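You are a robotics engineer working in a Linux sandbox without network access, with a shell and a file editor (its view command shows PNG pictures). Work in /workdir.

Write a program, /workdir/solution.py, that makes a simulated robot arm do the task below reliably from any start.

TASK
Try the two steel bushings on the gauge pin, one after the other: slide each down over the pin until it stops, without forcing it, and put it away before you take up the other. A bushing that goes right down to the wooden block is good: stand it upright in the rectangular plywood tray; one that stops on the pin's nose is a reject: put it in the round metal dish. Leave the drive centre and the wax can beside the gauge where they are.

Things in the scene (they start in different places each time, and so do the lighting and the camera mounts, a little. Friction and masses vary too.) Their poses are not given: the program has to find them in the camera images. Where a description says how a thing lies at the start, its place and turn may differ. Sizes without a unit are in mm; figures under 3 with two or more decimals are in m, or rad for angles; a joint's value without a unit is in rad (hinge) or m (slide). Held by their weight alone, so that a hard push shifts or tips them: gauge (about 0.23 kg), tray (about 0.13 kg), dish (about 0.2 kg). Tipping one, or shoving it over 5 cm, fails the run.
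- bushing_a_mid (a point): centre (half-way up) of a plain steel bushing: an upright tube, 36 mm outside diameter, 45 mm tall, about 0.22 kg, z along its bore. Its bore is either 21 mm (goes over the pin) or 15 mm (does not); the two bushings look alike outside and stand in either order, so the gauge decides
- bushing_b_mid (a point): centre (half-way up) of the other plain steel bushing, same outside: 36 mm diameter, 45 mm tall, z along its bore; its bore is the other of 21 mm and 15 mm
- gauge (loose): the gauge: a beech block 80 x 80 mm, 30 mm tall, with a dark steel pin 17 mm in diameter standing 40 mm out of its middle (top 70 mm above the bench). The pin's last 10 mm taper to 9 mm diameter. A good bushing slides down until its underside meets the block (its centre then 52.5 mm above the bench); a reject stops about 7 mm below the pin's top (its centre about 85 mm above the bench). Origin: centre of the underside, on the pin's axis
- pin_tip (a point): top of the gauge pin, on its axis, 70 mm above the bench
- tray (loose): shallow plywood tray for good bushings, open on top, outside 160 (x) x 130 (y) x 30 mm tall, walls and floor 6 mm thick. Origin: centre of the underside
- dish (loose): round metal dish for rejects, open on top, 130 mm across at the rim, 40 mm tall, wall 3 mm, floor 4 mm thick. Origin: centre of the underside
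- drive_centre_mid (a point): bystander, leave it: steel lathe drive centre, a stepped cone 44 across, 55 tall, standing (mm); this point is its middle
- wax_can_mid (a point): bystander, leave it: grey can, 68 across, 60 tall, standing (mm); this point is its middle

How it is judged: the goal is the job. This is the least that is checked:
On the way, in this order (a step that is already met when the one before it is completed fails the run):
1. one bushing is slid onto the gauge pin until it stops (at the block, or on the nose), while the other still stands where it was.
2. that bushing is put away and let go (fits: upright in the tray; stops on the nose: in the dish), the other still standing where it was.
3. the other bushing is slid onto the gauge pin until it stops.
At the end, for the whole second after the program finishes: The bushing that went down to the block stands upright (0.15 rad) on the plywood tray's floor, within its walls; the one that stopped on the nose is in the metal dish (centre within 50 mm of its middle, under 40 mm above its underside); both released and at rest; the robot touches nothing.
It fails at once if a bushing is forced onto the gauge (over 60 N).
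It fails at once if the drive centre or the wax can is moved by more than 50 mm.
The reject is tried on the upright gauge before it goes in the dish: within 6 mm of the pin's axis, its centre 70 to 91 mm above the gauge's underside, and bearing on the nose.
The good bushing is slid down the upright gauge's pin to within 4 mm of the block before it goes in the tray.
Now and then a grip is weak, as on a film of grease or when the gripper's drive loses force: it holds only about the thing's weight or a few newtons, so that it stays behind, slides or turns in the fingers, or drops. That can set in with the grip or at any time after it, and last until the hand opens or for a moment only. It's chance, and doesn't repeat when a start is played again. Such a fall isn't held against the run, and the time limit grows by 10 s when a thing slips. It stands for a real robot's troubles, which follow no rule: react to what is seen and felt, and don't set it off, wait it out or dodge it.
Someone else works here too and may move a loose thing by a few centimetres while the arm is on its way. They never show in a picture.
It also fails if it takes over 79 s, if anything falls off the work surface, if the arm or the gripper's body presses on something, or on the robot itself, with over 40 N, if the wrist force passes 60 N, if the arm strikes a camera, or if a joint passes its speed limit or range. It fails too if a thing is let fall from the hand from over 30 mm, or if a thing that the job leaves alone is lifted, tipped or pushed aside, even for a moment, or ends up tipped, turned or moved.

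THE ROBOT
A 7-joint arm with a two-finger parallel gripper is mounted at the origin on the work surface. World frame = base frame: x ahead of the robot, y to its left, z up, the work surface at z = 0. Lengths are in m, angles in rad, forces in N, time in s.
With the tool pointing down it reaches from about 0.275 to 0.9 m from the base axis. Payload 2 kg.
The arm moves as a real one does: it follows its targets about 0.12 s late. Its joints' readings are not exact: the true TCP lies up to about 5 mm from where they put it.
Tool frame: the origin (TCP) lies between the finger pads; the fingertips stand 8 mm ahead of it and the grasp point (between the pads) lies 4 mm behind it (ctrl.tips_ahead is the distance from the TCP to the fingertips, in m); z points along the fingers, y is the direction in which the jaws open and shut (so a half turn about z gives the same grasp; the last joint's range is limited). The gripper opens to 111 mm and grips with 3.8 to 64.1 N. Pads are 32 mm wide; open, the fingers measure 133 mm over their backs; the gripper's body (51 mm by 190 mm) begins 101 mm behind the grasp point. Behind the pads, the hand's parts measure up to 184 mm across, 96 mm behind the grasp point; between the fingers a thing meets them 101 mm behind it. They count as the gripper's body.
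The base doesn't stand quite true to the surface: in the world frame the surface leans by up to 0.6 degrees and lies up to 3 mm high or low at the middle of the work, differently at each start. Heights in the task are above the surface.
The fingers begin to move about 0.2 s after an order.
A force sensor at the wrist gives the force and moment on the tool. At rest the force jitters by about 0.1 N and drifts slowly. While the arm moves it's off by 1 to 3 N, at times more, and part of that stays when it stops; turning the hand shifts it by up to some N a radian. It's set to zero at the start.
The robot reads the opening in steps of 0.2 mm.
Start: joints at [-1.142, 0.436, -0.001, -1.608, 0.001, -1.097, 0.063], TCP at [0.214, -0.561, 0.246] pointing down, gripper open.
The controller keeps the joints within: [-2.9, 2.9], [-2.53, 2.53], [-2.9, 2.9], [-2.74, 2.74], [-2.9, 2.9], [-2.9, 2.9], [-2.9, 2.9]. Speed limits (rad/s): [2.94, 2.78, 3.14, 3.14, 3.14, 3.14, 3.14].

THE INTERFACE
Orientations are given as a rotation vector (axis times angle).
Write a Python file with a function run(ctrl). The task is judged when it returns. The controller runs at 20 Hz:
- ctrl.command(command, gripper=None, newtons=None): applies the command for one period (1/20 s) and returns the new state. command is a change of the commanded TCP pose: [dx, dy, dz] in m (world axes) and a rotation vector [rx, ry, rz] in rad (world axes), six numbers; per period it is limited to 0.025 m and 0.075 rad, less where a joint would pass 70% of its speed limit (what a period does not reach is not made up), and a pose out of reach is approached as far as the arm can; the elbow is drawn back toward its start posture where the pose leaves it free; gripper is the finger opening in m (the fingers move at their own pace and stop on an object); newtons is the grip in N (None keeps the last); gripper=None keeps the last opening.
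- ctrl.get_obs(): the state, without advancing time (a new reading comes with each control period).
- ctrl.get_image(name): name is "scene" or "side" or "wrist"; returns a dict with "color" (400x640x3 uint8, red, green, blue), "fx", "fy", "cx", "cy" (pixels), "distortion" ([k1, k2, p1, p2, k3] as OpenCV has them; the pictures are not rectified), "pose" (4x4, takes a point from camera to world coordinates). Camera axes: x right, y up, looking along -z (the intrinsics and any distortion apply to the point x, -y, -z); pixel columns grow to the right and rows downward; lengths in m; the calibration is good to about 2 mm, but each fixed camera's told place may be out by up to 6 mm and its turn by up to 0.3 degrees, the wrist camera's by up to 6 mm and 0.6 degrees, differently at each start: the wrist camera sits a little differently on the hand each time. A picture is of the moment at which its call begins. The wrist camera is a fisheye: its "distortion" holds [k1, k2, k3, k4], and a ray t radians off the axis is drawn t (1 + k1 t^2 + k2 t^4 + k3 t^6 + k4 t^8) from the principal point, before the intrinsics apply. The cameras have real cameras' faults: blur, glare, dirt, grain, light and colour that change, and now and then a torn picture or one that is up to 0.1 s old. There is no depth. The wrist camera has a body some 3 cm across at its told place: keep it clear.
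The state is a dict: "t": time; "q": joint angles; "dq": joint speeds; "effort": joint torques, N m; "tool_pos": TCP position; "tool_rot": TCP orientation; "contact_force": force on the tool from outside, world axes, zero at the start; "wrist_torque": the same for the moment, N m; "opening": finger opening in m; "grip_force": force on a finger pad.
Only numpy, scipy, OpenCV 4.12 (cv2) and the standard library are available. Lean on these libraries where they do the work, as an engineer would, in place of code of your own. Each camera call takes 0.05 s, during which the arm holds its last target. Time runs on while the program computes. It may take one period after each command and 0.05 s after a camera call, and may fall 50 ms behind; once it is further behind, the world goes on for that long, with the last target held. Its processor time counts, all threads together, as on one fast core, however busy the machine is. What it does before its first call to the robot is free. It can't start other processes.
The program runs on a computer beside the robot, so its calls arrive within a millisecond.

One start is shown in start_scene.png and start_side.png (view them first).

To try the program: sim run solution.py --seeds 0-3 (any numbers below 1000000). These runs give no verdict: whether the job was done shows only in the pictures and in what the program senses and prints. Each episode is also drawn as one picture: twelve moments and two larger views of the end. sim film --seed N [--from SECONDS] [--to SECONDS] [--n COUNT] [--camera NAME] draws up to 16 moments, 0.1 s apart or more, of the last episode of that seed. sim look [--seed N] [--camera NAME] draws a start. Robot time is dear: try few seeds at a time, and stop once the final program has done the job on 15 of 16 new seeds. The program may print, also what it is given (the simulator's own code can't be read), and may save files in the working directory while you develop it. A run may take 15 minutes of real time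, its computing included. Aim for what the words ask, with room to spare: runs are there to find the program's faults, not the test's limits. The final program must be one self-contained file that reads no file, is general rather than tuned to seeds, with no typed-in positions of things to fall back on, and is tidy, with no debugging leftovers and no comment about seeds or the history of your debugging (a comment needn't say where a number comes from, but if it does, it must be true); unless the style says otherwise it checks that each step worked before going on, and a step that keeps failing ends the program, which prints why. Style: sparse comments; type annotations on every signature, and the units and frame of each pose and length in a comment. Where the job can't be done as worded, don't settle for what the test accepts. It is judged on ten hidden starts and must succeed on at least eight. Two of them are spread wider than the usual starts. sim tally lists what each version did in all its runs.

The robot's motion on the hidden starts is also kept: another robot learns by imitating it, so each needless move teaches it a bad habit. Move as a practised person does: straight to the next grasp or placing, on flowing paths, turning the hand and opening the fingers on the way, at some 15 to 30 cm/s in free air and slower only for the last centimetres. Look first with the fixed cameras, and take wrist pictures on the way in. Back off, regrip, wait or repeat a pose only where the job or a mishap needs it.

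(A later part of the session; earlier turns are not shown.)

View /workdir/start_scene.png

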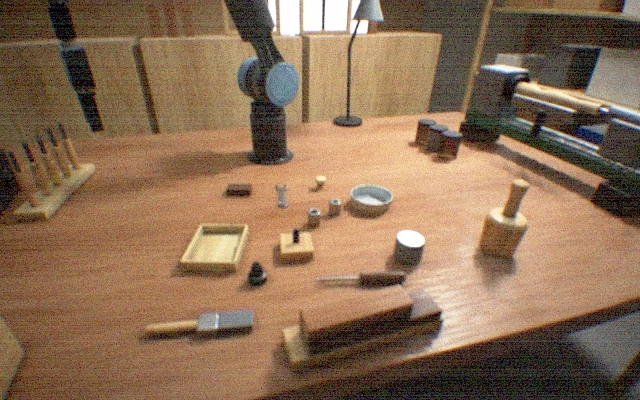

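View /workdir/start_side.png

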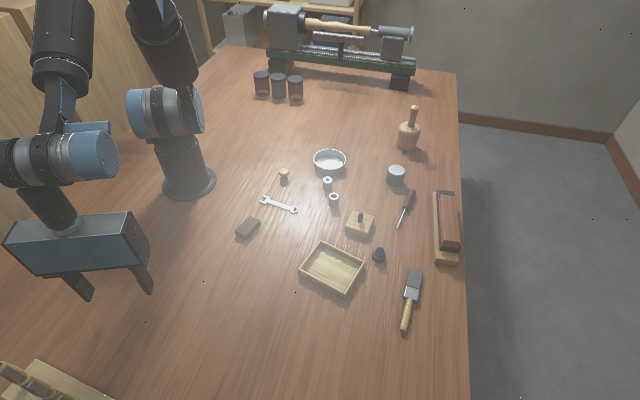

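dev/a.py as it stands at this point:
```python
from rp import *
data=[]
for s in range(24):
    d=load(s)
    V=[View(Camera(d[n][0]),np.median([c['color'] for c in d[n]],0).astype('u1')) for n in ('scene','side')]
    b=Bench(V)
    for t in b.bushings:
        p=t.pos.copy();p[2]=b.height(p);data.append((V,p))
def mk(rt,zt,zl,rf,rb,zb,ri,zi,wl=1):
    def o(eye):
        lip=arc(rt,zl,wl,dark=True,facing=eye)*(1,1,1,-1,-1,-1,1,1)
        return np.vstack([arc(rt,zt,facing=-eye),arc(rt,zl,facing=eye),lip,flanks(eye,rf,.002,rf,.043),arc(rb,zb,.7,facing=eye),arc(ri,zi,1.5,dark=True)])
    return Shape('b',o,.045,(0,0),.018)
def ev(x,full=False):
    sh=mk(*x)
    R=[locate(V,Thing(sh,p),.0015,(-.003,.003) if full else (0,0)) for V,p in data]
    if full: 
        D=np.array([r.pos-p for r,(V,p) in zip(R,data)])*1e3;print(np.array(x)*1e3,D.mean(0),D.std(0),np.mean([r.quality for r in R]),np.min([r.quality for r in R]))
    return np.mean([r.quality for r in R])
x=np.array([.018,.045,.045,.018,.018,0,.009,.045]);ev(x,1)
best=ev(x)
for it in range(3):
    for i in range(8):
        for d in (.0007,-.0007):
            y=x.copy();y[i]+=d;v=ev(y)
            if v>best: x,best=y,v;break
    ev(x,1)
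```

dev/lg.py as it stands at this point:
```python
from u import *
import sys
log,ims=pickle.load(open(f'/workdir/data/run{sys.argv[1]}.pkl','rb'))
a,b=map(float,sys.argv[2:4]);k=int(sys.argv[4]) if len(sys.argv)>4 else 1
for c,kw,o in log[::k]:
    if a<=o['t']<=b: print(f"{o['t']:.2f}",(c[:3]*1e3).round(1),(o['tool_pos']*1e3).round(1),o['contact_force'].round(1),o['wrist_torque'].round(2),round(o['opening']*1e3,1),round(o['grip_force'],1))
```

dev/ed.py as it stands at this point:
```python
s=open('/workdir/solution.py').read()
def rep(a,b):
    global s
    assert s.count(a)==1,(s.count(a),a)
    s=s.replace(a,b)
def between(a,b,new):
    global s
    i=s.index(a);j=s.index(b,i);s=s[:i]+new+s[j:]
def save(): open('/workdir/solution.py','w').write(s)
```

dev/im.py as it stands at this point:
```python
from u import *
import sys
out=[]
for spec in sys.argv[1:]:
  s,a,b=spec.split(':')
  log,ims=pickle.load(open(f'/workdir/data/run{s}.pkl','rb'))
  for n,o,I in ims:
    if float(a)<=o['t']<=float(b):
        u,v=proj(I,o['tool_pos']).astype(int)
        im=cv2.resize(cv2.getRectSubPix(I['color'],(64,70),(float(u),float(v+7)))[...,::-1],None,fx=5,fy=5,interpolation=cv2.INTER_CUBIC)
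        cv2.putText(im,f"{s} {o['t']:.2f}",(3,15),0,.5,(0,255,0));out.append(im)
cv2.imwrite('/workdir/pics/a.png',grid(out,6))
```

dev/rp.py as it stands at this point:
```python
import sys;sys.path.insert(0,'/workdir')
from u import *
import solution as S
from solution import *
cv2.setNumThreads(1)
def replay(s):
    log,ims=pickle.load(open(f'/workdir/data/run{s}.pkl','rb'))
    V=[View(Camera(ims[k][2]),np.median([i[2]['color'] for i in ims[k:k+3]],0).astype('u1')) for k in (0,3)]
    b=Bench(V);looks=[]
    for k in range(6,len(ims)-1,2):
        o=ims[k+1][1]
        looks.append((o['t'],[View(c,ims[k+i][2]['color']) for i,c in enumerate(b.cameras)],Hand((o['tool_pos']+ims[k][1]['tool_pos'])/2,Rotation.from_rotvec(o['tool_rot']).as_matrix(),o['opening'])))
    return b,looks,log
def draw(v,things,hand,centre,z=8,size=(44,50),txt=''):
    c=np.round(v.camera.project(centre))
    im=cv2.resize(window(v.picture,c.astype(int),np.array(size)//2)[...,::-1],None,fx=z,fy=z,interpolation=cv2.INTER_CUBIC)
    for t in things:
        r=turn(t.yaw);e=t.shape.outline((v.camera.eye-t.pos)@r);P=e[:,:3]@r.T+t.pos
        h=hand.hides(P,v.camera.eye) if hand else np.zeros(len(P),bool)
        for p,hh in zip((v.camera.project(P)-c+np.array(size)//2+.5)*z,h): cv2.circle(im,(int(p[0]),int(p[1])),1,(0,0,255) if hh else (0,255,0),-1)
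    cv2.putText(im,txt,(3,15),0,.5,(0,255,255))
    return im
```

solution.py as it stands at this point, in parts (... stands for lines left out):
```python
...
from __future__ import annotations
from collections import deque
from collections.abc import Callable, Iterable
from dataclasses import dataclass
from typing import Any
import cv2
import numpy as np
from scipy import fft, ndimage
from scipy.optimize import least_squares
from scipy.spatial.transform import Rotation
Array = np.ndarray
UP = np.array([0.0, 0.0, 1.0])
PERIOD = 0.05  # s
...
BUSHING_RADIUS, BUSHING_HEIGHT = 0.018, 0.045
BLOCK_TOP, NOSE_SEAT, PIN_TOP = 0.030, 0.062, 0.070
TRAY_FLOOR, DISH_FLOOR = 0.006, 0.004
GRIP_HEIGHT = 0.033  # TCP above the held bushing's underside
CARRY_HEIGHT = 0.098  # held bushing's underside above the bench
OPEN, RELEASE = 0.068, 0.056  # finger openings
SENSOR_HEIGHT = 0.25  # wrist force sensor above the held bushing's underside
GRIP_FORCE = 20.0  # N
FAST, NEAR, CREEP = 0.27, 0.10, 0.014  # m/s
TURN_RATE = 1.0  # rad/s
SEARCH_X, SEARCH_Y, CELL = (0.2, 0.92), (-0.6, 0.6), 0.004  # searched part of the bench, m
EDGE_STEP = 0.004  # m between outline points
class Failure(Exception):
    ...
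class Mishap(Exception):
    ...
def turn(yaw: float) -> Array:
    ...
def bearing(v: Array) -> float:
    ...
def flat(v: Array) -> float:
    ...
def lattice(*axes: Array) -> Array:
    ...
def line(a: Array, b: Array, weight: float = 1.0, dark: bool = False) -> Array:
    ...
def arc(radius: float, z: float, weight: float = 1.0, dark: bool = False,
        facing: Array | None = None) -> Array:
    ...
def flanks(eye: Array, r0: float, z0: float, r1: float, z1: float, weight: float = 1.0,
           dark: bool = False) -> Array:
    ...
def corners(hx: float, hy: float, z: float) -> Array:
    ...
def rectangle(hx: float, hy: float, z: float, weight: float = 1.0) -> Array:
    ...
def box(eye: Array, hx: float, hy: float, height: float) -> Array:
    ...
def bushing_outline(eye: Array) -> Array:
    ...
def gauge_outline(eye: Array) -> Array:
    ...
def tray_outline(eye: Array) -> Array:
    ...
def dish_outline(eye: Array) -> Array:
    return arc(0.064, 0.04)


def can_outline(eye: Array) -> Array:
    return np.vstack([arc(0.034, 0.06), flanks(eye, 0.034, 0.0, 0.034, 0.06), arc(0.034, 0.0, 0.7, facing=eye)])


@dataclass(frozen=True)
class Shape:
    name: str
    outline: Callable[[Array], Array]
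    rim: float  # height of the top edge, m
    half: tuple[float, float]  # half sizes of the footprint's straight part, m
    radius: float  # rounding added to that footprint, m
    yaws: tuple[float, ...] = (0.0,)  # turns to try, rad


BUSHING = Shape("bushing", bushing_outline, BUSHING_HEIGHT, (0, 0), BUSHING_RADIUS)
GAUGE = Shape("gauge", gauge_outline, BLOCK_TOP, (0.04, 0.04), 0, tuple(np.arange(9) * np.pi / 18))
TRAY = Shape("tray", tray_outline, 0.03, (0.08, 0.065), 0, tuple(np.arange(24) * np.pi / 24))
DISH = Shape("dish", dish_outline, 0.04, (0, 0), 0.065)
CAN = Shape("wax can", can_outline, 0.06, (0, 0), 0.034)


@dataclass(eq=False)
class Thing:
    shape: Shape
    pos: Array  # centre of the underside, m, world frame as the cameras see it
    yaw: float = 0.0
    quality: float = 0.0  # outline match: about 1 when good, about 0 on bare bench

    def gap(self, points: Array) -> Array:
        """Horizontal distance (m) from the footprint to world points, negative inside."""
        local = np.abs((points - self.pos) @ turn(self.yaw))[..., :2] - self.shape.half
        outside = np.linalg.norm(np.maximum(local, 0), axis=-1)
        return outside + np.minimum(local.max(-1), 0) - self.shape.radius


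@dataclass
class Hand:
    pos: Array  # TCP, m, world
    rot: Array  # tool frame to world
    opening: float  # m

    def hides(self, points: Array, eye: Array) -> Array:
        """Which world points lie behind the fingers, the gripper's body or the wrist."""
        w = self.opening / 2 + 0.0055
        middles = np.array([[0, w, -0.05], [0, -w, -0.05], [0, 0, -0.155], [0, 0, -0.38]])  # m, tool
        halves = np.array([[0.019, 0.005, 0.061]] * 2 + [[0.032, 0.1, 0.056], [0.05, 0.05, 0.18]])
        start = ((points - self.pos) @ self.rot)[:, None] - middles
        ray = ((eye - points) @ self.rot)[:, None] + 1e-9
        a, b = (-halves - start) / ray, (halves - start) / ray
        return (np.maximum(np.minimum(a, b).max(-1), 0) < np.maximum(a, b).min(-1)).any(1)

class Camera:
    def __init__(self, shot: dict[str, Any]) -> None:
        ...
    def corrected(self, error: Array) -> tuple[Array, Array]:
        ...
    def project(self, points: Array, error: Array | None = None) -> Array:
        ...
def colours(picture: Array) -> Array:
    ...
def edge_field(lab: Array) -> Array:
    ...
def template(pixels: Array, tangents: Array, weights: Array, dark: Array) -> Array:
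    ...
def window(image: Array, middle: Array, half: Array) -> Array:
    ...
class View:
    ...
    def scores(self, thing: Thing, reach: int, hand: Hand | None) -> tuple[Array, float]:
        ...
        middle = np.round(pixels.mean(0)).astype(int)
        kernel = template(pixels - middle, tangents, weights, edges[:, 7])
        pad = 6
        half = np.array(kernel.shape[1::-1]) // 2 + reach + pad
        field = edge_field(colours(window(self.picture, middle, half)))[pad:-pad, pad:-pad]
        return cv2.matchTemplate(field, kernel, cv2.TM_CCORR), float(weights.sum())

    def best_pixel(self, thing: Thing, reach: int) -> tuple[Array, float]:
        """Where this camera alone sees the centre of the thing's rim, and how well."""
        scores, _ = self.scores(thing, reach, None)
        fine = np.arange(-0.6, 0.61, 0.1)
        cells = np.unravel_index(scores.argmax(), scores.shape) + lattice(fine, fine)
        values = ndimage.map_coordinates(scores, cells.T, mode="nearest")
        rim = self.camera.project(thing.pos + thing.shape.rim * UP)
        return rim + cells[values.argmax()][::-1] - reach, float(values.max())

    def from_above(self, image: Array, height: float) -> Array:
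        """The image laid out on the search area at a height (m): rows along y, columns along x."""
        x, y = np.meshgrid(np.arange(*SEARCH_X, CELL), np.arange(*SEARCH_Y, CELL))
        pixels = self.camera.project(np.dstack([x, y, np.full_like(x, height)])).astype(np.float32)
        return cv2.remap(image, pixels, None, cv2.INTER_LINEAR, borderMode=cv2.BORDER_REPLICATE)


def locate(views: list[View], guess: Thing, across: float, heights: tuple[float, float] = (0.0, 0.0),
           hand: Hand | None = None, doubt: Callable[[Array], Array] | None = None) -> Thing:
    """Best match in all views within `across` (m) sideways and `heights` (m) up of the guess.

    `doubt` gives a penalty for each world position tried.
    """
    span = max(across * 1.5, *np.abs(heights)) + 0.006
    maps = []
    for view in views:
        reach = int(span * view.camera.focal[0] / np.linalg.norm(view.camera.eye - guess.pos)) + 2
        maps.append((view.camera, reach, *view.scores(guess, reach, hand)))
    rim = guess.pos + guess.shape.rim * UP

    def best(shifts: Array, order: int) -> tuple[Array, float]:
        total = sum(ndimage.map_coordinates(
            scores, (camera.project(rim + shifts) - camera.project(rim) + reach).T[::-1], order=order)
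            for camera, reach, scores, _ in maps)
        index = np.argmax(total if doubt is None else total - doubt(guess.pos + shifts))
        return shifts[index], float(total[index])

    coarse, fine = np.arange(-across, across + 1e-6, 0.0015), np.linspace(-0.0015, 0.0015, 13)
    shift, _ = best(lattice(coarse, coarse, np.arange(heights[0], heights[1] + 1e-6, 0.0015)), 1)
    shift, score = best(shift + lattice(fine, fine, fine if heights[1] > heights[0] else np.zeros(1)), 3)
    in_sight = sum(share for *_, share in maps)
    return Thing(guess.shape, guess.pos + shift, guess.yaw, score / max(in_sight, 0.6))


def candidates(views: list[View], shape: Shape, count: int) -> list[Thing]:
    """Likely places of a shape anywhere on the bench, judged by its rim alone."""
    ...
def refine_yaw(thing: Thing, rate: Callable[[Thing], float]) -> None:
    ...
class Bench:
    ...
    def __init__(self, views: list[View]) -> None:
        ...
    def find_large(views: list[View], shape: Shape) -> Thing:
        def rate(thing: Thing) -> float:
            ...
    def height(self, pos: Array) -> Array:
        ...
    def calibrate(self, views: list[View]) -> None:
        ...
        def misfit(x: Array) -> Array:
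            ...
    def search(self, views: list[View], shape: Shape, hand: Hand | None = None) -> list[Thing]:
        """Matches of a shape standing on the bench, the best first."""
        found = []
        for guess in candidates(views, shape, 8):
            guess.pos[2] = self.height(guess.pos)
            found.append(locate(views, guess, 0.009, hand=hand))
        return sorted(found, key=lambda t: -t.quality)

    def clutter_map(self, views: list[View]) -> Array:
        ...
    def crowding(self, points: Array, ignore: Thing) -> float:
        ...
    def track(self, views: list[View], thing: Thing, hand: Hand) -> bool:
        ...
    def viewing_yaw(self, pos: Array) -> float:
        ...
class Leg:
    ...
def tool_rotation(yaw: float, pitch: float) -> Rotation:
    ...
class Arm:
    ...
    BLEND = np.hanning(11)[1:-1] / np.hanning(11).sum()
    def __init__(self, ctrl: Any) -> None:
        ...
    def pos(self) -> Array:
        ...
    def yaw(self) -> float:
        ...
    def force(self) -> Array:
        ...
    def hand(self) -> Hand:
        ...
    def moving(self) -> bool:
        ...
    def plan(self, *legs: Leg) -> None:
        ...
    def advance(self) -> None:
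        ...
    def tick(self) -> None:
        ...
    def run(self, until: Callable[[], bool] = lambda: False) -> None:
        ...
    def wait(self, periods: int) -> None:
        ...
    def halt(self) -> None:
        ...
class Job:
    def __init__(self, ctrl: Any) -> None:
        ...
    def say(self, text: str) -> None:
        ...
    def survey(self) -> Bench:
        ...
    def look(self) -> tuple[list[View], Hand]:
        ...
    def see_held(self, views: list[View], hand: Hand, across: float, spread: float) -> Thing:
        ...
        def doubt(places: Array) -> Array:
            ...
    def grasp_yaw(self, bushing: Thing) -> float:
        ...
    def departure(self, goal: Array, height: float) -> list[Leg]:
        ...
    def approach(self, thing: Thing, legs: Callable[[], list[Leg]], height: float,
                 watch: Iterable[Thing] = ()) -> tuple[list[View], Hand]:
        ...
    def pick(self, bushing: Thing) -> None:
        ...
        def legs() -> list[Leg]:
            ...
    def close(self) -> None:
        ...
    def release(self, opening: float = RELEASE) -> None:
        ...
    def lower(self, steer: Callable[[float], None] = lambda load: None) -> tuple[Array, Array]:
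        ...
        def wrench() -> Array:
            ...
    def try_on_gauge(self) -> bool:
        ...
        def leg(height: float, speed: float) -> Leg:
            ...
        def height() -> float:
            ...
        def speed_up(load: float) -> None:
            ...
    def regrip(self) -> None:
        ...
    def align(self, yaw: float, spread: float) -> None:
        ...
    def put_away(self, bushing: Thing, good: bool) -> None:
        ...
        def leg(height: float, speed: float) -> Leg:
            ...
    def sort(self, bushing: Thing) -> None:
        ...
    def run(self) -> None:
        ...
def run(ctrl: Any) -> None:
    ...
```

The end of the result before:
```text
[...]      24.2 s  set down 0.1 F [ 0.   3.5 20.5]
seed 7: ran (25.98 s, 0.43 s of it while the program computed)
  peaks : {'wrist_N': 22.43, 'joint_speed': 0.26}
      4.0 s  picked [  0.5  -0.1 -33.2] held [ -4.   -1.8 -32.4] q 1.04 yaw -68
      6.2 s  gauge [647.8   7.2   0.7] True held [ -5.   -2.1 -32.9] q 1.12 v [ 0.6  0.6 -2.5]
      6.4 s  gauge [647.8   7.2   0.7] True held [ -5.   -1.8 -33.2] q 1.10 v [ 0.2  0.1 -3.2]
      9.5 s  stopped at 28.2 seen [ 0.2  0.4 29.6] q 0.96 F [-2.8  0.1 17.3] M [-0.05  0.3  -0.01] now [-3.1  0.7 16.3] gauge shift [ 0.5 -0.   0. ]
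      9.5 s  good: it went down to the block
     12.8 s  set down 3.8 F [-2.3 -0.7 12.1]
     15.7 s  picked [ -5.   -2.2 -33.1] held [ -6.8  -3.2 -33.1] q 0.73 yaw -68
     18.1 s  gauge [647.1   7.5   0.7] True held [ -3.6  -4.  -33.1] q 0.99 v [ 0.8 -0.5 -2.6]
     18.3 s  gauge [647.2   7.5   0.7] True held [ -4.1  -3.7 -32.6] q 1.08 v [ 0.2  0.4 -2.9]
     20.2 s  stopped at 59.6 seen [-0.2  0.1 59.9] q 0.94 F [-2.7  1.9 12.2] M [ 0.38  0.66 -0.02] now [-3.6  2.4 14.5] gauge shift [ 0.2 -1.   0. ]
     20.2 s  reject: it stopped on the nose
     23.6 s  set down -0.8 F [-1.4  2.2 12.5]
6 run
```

```bash
cd /workdir; cat > dev/a.py <<'E'
from rp import *
out=[]
s=3
b,looks,log=replay(s)
for t,off in ((15.6,(.8,.6,-33.7)),(17.3,(-.7,-2.8,-34.5)),(18.9,(-.7,-2.8,-34.5)),(20,(-1.5,-3.6,-30.1)),(21.3,(-1.5,-3.6,-30.1)),(7,(-.2,0,-34.9))):
    _,V,h=min(looks,key=lambda l:abs(l[0]-t+.1))
    T=Thing(BUSHING,h.pos+np.array(off)/1e3);f=Hand(np.r_[T.pos[:2],h.pos[2]],h.rot,h.opening)
    out+=[draw(v,[T,b.gauge],f,T.pos,z=10,txt=str(t)) for v in V]
cv2.imwrite('pics/a.png',grid(out,4))
E
python3 dev/a.py; python3 dev/lg.py 3 15.0 16.3; python3 dev/lg.py 3 18.2 19
```

View /workdir/pics/a.png

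```text
15.02 [-0.  0. -2.] [451.2  96.4  39.6] [-0.5 -0.7 -0.9] [ 0.01 -0.01 -0.  ] 68.1 0.0
15.07 [-0.   0.  -1.1] [451.1  96.4  36.4] [-0.3 -0.7 -0.8] [ 0.01 -0.02 -0.01] 68.1 0.0
15.12 [-0.   0.  -0.4] [450.9  96.3  34.1] [ 0.4 -0.3 -0.5] [ 0.01 -0.    0.  ] 68.1 0.0
15.17 [-0.   0.  -0.1] [450.8  96.3  32.7] [ 0.2  0.1 -0.1] [ 0.01 -0.01 -0.  ] 68.1 0.0
15.22 [0. 0. 0.] [450.9  96.3  32.2] [-0.1 -0.3 -0.3] [ 0. -0.  0.] 61.7 0.0
15.27 [0. 0. 0.] [451.1  96.3  32.1] [ 0.  -0.2  0. ] [ 0.02 -0.02  0.  ] 50.1 0.0
15.32 [0. 0. 0.] [451.   96.4  32.1] [-7.6 -1.2  2.8] [-0.01  0.36 -0.01] 36.6 8.4
15.37 [0. 0. 0.] [451.2  96.4  32.1] [-0.2 -0.7  3. ] [-0.07  0.07  0.  ] 36.2 20.0
15.47 [0.  0.  0.4] [451.2  96.4  32.1] [-0.3 -0.7  2.2] [-0.13  0.08  0.  ] 36.2 20.0
15.57 [0.  0.  2.6] [451.2  96.6  32.3] [-0.  -0.4 -1.5] [-0.01 -0.03  0.  ] 34.4 20.0
15.62 [0.  0.  2.9] [451.2  96.7  32.7] [ 0.8  0.2 -2.4] [ 0.02 -0.09 -0.  ] 34.4 20.0
15.67 [0. 0. 4.] [450.4  96.5  33.9] [ 1.   0.1 -2.5] [-0.   -0.05 -0.  ] 34.4 20.0
15.72 [0.  0.  4.9] [449.4  96.4  36.2] [ 0.2 -0.4 -3.3] [0.   0.01 0.  ] 34.4 20.0
15.77 [0.  0.  5.4] [449.2  96.3  40. ] [-0.  -0.1 -3.6] [0.01 0.01 0.  ] 34.4 20.0
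15.82 [0.  0.  5.8] [449.7  96.2  45. ] [-0.6 -0.2 -3.3] [-0.   -0.02  0.  ] 34.4 20.0
15.87 [0.  0.  6.1] [450.3  96.2  50.9] [-0.  -0.3 -3.2] [ 0.   -0.02 -0.01] 34.4 20.0
15.92 [0.  0.  6.6] [450.9  96.3  57.2] [ 0.  -0.3 -3.1] [-0.   -0.04  0.  ] 34.4 20.0
15.97 [0.  0.  7.2] [451.2  96.4  63.8] [ 0.4 -0.8 -2.9] [ 0.01 -0.03  0.  ] 34.4 20.0
16.02 [ 0.1 -0.   7.9] [451.3  96.6  70.6] [-0.4 -0.8 -3.2] [ 0.02 -0.02  0.  ] 34.4 20.0
16.07 [ 0.3 -0.1  8.3] [451.3  96.6  77.7] [-1.  -0.2 -3.8] [ 0.   -0.01 -0.  ] 34.4 20.0
16.12 [ 1.1 -0.3  8.4] [451.2  96.6  85.3] [-1.   0.1 -3.2] [ 0.01  0.01 -0.01] 34.4 20.0
16.22 [ 6.5 -1.7 14.9] [452.9  96.7 100.7] [ 0.4 -0.2 -1. ] [ 0.02 -0.01 -0.01] 34.4 20.0
18.22 [ 0.   0.  -0.7] [560.1  73.2 103.4] [ 0.4 -0.9 -1.8] [-0.07  0.02  0.  ] 34.4 20.0
18.27 [ 0.   0.  -0.7] [560.   73.2 102.6] [ 0.1 -0.4 -1.9] [-0.08  0.03  0.  ] 34.4 20.0
18.32 [ 0.   0.  -0.7] [560.   73.3 101.9] [ 0.3 -0.4 -1.7] [-0.09  0.03  0.01] 34.4 20.0
18.37 [ 0.   0.  -0.7] [559.9  73.4 101.2] [-0.4 -0.6 -1.4] [-0.13  0.15 -0.  ] 34.4 20.0
18.42 [ 0.   0.  -0.7] [559.8  73.4 100.5] [-0.7 -1.  -1.6] [-0.17  0.14  0.01] 34.4 20.0
18.47 [ 0.   0.  -0.7] [559.8  73.4  99.8] [-0.6 -0.9 -1.7] [-0.17  0.16  0.  ] 34.4 20.0
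18.52 [ 0.   0.  -0.7] [559.9  73.5  99.1] [-0.4 -1.2 -0.8] [-0.17  0.18  0.  ] 34.4 20.0
18.57 [ 0.   0.  -0.7] [559.9  73.5  98.5] [-1.1 -0.8  3.1] [-0.18  0.37 -0.01] 34.4 20.0
18.62 [ 0.   0.  -0.7] [559.9  73.4  98.1] [-2.3 -0.2  8.1] [-0.04  0.71 -0.  ] 34.4 20.0
18.67 [-0.   0.   2.1] [560.   73.4  97.8] [-3.4  0.5 12.7] [ 0.08  0.97 -0.01] 34.4 20.0
18.77 [0. 0. 0.] [559.9  73.4  97.7] [-3.1  0.3  9.5] [ 0.01  0.82 -0.  ] 34.4 20.0
18.87 [0. 0. 0.] [559.9  73.4  97.7] [-2.4 -0.   7.3] [-0.01  0.66 -0.  ] 34.4 20.0
18.92 [-0.  -0.   0.1] [559.9  73.4  97.7] [-2.4 -0.   7.6] [-0.02  0.64 -0.  ] 34.4 20.0
18.97 [-0.  -0.   0.3] [559.9  73.4  97.7] [-2.3  0.3  7.5] [0.   0.63 0.  ] 34.4 20.0
```

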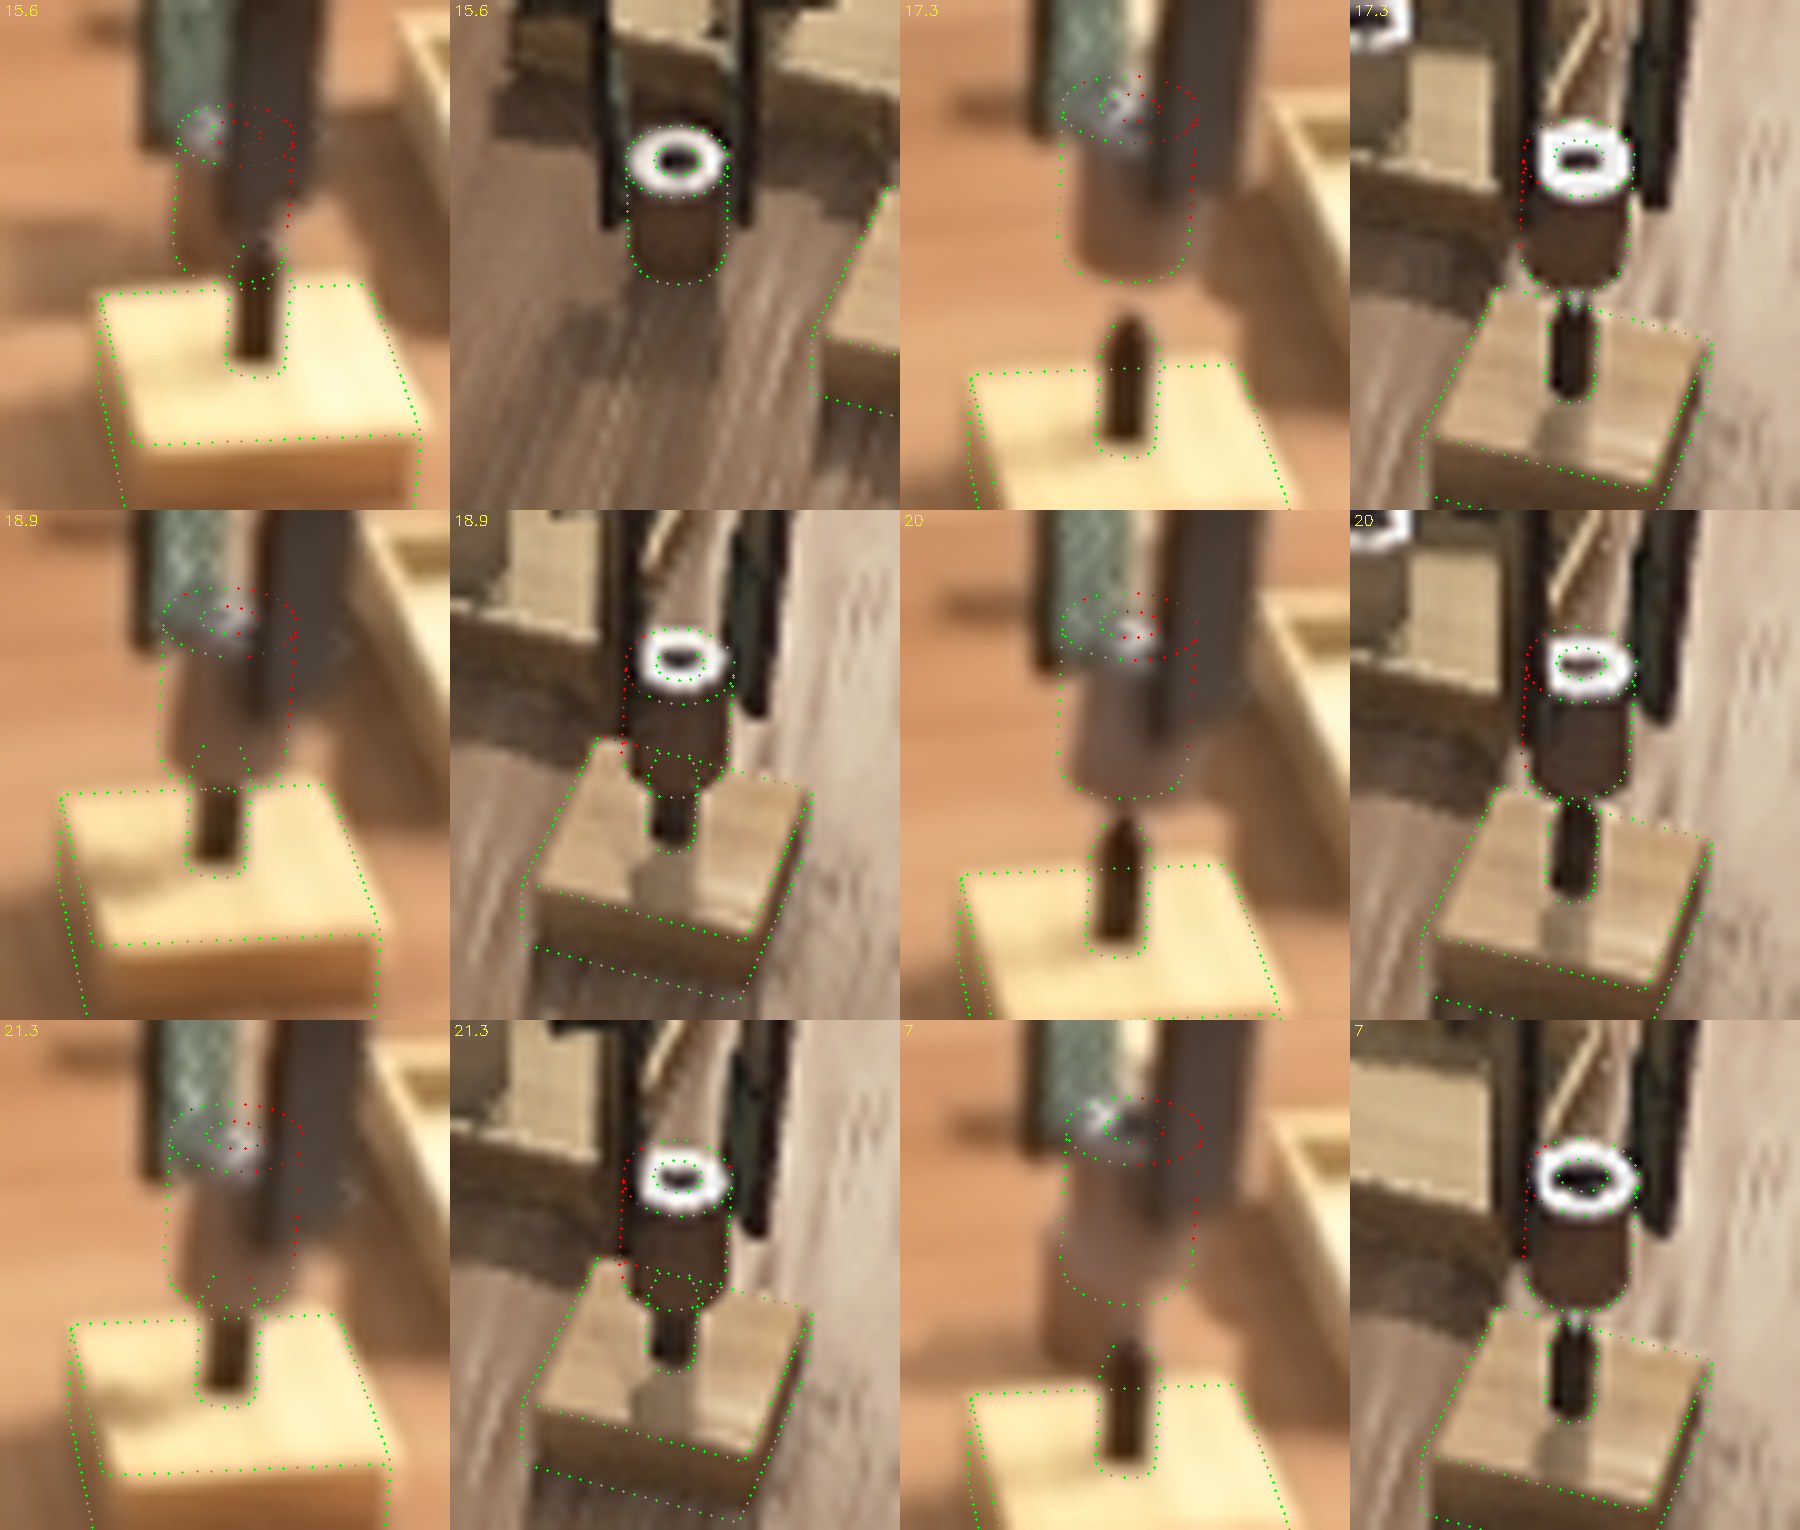

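```bash
cd /workdir/dev; python3 - <<'E'
from ed import *
between("@dataclass\nclass View:","    def best_pixel",'''@dataclass
class View:
    camera: Camera
    picture: Array
    hand: Hand | None = None  # as the joints put it when the picture was taken

    def scores(self, thing: Thing, reach: int, hand: Hand | None) -> tuple[Array, float]:
        """Outline match for every shift of up to `reach` pixels, and the share that `hand` leaves in sight."""
        rot = turn(thing.yaw)
        edges = thing.shape.outline((self.camera.eye - thing.pos) @ rot)
        points = edges[:, :3] @ rot.T + thing.pos
        pixels = self.camera.project(points)
        tangents = self.camera.project(points + 1e-3 * edges[:, 3:6] @ rot.T) - pixels
        weights = edges[:, 6] * np.linalg.norm(tangents, axis=1)
        weights /= weights.sum()
        if hand is not None:
            weights[hand.hides(points, self.camera.eye)] = 0
        middle = np.round(pixels.mean(0)).astype(int)
        kernel = template(pixels - middle, tangents, weights, edges[:, 7])
        pad = 6
        half = np.array(kernel.shape[1::-1]) // 2 + reach + pad
        field = edge_field(colours(window(self.picture, middle, half)))[pad:-pad, pad:-pad]
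        return cv2.matchTemplate(field, kernel, cv2.TM_CCORR), float(weights.sum())

''')
between("def locate(","    coarse, fine =",'''def locate(views: list[View], guess: Thing, across: float, heights: tuple[float, float] = (0.0, 0.0),
           carried: bool = False, doubt: Callable[[Array], Array] | None = None) -> Thing:
    """Best match in all views within `across` (m) sideways and `heights` (m) up of the guess.

    A carried thing's position is taken from the TCP, in world axes. `doubt` is a penalty on positions.
    """
    span = max(across * 1.5, *np.abs(heights)) + 0.006
    maps = []
    for view in views:
        thing = Thing(guess.shape, guess.pos + view.hand.pos if carried else guess.pos, guess.yaw)
        if thing.shape is GRIPPER:
            thing.yaw = bearing(view.hand.rot[:, 0])
        reach = int(span * view.camera.focal[0] / np.linalg.norm(view.camera.eye - thing.pos)) + 2
        scores, share = view.scores(thing, reach, None if thing.shape is GRIPPER else view.hand)
        maps.append((view.camera, thing.pos + thing.shape.rim * UP, reach, scores, share))

    def best(shifts: Array, order: int) -> tuple[Array, float]:
        total = sum(ndimage.map_coordinates(
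            scores, (camera.project(rim + shifts) - camera.project(rim) + reach).T[::-1], order=order)
            for camera, rim, reach, scores, _ in maps)
        index = np.argmax(total if doubt is None else total - doubt(guess.pos + shifts))
        return shifts[index], float(total[index])

''')
rep('''@dataclass(frozen=True)
class Shape''','''def gripper_outline(eye: Array) -> Array:
    """The body of a gripper that points down; the origin is the TCP."""
    base = 0.115 * UP
    return box(eye - base, 0.0255, 0.095, 0.09) + np.r_[base, np.zeros(5)]


@dataclass(frozen=True)
class Shape''')
rep('''CAN = Shape("wax can", can_outline, 0.06, (0, 0), 0.034)
''','''CAN = Shape("wax can", can_outline, 0.06, (0, 0), 0.034)
GRIPPER = Shape("gripper", gripper_outline, 0.16, (0.0255, 0.095), 0)
''')
rep("locate(views, guess, 0.009, hand=hand)","locate(views, guess, 0.009)")
save()
E
cd ..; cat >> dev/rp.py <<'E'
def H(o): return Hand(o['tool_pos'].copy(),Rotation.from_rotvec(o['tool_rot']).as_matrix(),o['opening'])
def replay(s):
    log,ims=pickle.load(open(f'/workdir/data/run{s}.pkl','rb'))
    V=[View(Camera(ims[k][2]),np.median([i[2]['color'] for i in ims[k:k+3]],0).astype('u1'),H(ims[k][1])) for k in (0,3)]
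    b=Bench([View(v.camera,v.picture) for v in V]);looks=[(0,V)]
    for k in range(6,len(ims)-1,2):
        looks.append((ims[k][1]['t'],[View(c,ims[k+i][2]['color'],H(ims[k+i][1])) for i,c in enumerate(b.cameras)]))
    return b,looks,log
E
cat > dev/a.py <<'E'
from rp import *
import time
out=[];data=[]
for s in range(8):
    b,looks,log=replay(s)
    for t,V in looks:
        t0=time.process_time();g=locate(V,Thing(GRIPPER,np.zeros(3)),.012,(-.012,.012),True);t0=time.process_time()-t0
        if t<7.2:print(s,round(t,1),(g.pos*1e3).round(1),round(g.quality,2),'v',((V[1].hand.pos-V[0].hand.pos)*1e4).round(),round(t0,3))
        if t>0 and np.linalg.norm(V[1].hand.pos-V[0].hand.pos)<.003: data.append((s,V,g))
    t,V=looks[3]
    g=locate(V,Thing(GRIPPER,np.zeros(3)),.012,(-.012,.012),True)
    if s<4: out+=[draw(v,[Thing(GRIPPER,v.hand.pos+g.pos,bearing(v.hand.rot[:,0]))],None,v.hand.pos+.11*UP,z=4,size=(110,120)) for v in V]
cv2.imwrite('pics/a.png',grid(out,4))
pickle.dump(data,open('data/hands.pkl','wb'))
E
python3 dev/a.py
```

View /workdir/pics/a.png

```text
0 0 [-3.3 -1.3  6.2] 0.88 v [ 0. -0.  0.] 0.016
0 2.2 [-2.5 -1.   7. ] 0.97 v [ 99. 221. -65.] 0.015
0 2.7 [-4.3 -1.5  7.2] 0.97 v [  49.  114. -105.] 0.016
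0 3.7 [-5.5  1.   5.2] 0.93 v [ 4. -1.  3.] 0.016
0 5.2 [-5.5 -2.5  6. ] 0.96 v [145. 172.  -2.] 0.013
0 5.7 [-6.5 -2.   4.7] 0.97 v [133. 166. -10.] 0.016
0 6.0 [-6.   1.   4.2] 1.02 v [ -4.   8. -23.] 0.018
0 6.2 [-6.5  1.5  4.2] 1.04 v [  4.  -5. -16.] 0.019
1 0 [6.7 1.  5.2] 0.71 v [-0. -0.  0.] 0.016
1 2.7 [0.2 3.  1. ] 1.0 v [126. 209. -63.] 0.014
1 3.3 [-0.5  1.2  1.7] 0.92 v [  52.   80. -109.] 0.013
1 4.4 [-0.5  0.7  2.5] 1.01 v [4. 0. 2.] 0.013
1 5.4 [-2.3  3.2  0.2] 0.92 v [ -7. 232.   0.] 0.014
1 5.9 [-3.   3.2 -0. ] 0.94 v [ -1. 214.   0.] 0.014
1 6.2 [-1.5  0.5  2. ] 0.99 v [  0.  24. -26.] 0.014
1 6.4 [-2.   0.5  2. ] 0.99 v [  3. -10. -18.] 0.014
2 0 [ 3.   5.7 -3.8] 0.91 v [-0. -0.  0.] 0.018
2 3.0 [ 0.2  6.  -1.3] 0.98 v [ 93. 226. -57.] 0.014
2 3.6 [0.2 5.  0.2] 1.05 v [ 47. 106. -99.] 0.014
2 3.9 [2.2 4.5 1.5] 1.02 v [ -19.   -6. -100.] 0.013
2 4.9 [1.2 4.5 1. ] 1.02 v [6. 1. 4.] 0.013
2 6.1 [-1.5  5.5 -0. ] 1.0 v [216.  -8. -10.] 0.014
2 6.6 [0.2 5.  1. ] 1.01 v [194. -12. -11.] 0.014
2 6.9 [1.2 4.5 1.5] 0.98 v [  7.   1. -29.] 0.015
2 7.1 [1.  4.7 0.7] 1.0 v [  4.  -1. -18.] 0.015
3 0 [4.  2.7 7.5] 0.82 v [-0. -0.  0.] 0.017
3 2.2 [4.5 2.2 5.7] 0.95 v [114. 213. -67.] 0.014
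3 3.4 [2.  1.  5.7] 0.99 v [ -0.  19. -79.] 0.014
3 4.4 [3.2 0.7 7. ] 1.01 v [ 4. -1.  2.] 0.013
3 5.9 [ 0.7 -1.   4.5] 1.03 v [125. 188.  -1.] 0.014
3 6.3 [ 0.2 -1.3  3.5] 0.97 v [106. 174.  -9.] 0.015
3 6.6 [ 0.2 -1.3  3.5] 1.09 v [  0.   7. -25.] 0.014
3 6.8 [ 0.2 -1.   3.5] 1.07 v [ -1.  -6. -22.] 0.014
4 0 [-0.3 -0.3  2.7] 0.94 v [-0.  0. -0.] 0.017
4 2.7 [-3.5 -0.   4. ] 1.0 v [140. 203. -55.] 0.013
4 3.3 [-5.8  1.   2.7] 1.02 v [  44.   61. -114.] 0.013
4 4.3 [-5.8  1.5  2.7] 1.02 v [2. 0. 2.] 0.013
4 5.5 [-6.8  0.2  2.7] 1.07 v [ 32. 233.  -4.] 0.014
4 6.0 [-7.   3.   1.2] 1.06 v [ 26. 206.  -7.] 0.013
4 6.3 [-6.3  1.5  2.7] 1.14 v [ -0.  14. -25.] 0.013
4 6.5 [-6.5  1.5  2.7] 1.1 v [  4.  -7. -17.] 0.013
5 0 [ 2.  -1.   5.7] 0.88 v [ 0. -0.  0.] 0.017
5 2.3 [-3.   0.2  4.7] 0.88 v [114. 215. -62.] 0.01
5 2.9 [-4.   1.7  3. ] 0.92 v [  50.   87. -103.] 0.008
5 3.9 [-3.8  0.7  4.7] 0.95 v [-1.  1.  0.] 0.008
5 5.1 [-2.8 -4.   6.2] 0.85 v [126. 186. -20.] 0.011
5 5.6 [-4.8  1.5  2.5] 0.95 v [119. 167.  -9.] 0.014
5 5.9 [-4.3  1.7  3.5] 1.0 v [ -3.   4. -18.] 0.014
5 6.1 [-4.8  2.2  3.5] 1.02 v [  5.   0. -16.] 0.014
6 0 [-1.   6.2 -2.5] 0.86 v [ 0. -0.  0.] 0.017
6 2.5 [1.5 3.7 2.5] 0.99 v [ 97. 225. -59.] 0.013
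6 3.1 [-0.5  4.5  2.2] 0.99 v [  49.  107. -101.] 0.013
6 4.1 [0.2 5.5 1.5] 0.99 v [7. 0. 4.] 0.012
6 5.6 [-1.3  6.   2. ] 1.05 v [200. 104.  -2.] 0.01
6 6.1 [-0.8  4.7  3. ] 1.04 v [172.  89. -10.] 0.01
6 6.4 [-0.5  6.2  2.5] 1.01 v [  3.   5. -28.] 0.013
6 6.6 [-0.8  6.7  2. ] 1.01 v [  4.   2. -19.] 0.014
7 0 [1.2 2.7 5.7] 1.0 v [ 0. -0.  0.] 0.012
7 2.3 [-2.8  1.   7.2] 1.03 v [122. 211. -68.] 0.009
7 2.9 [-5.5  1.7  5.5] 0.92 v [  33.   57. -121.] 0.008
7 3.8 [-5.5  2.2  5.2] 0.92 v [1. 0. 2.] 0.009
7 5.2 [-7.  1.  5.] 1.03 v [172. 146.  -3.] 0.01
7 5.7 [-7.   1.5  4.5] 0.96 v [150. 136. -12.] 0.01
7 6.0 [-6.5  3.5  3.7] 1.0 v [  9.  12. -27.] 0.01
7 6.2 [-6.5  4.2  3.5] 0.99 v [  5.   1. -16.] 0.009
```

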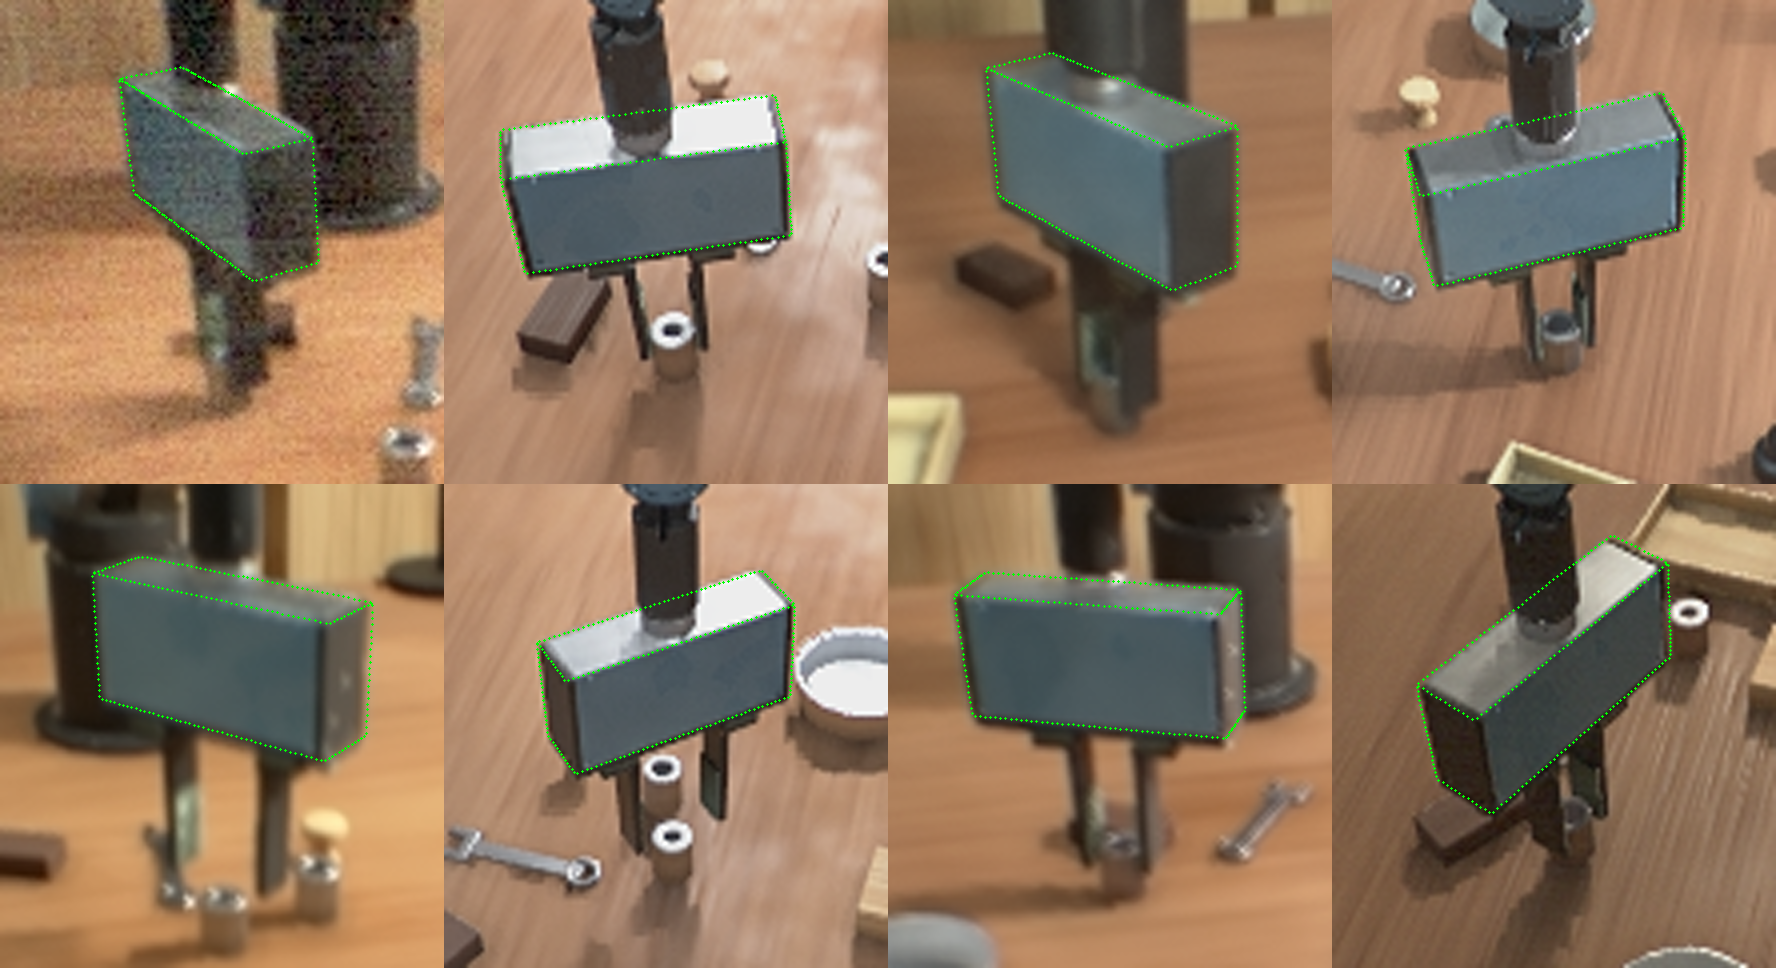

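```bash
cd /workdir; cat > dev/a.py <<'E'
from rp import *
data=pickle.load(open('data/hands.pkl','rb'))
def mk(z0,z1,hx,hy): 
    return lambda eye: box(eye-z0*UP,hx,hy,z1-z0)+np.r_[z0*UP,np.zeros(5)]
for p in ((.115,.205,.0255,.095),(.118,.208,.0255,.095),(.12,.208,.0255,.095),(.116,.208,.0255,.095),(.118,.208,.0245,.095),(.118,.208,.0255,.094),(.118,.208,.0255,.096)):
    S.GRIPPER=Shape('g',mk(*p),.16,(0,0),0)
    print(p,np.mean([locate(V,Thing(S.GRIPPER,g.pos-(p[1]-.205)*UP),.0015,(-.0015,.0015),True).quality for s,V,g in data[::3]]))
out=[]
for side in (1,-1):
  for ci in (0,1):
    L=[]
    for s,V,g in data:
        v=V[ci];h=v.hand
        if h.pos[2]<.1 or h.pos[2]<.115 or abs(bearing(h.rot[:,0])+1.1)>.15: continue
        X,Z=np.meshgrid(np.arange(-.04,.04,.0002),np.arange(-.06,.05,.0002))
        P=np.dstack([X,X*0+side*.022,Z]) if ci==0 else np.dstack([X*0+side*.016,X,Z])
        L.append(cv2.remap(v.picture,v.camera.project(P@h.rot.T+h.pos+g.pos).astype('f'),None,cv2.INTER_CUBIC).astype('f'))
    im=(np.mean(L,0)*1.3).clip(0,255).astype('u1')[...,::-1].copy()
    for z in (.008,.011): cv2.line(im,(0,int((z+.06)/.0002)),(400,int((z+.06)/.0002)),(0,255,0))
    for x in (-.016,.016): cv2.line(im,(int((x+.04)/.0002),0),(int((x+.04)/.0002),550),(0,255,0))
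    out.append(im)
cv2.imwrite('pics/a.png',grid(out,4))
E
python3 dev/a.py
```

View /workdir/pics/a.png

```text
(0.115, 0.205, 0.0255, 0.095) 1.0388852680722873
(0.118, 0.208, 0.0255, 0.095) 1.0388853152592976
(0.12, 0.208, 0.0255, 0.095) 1.0361269836624463
(0.116, 0.208, 0.0255, 0.095) 1.0463927959402402
(0.118, 0.208, 0.0245, 0.095) 1.0223247408866882
(0.118, 0.208, 0.0255, 0.094) 1.0502382914225261
(0.118, 0.208, 0.0255, 0.096) 1.0096253405014675
```

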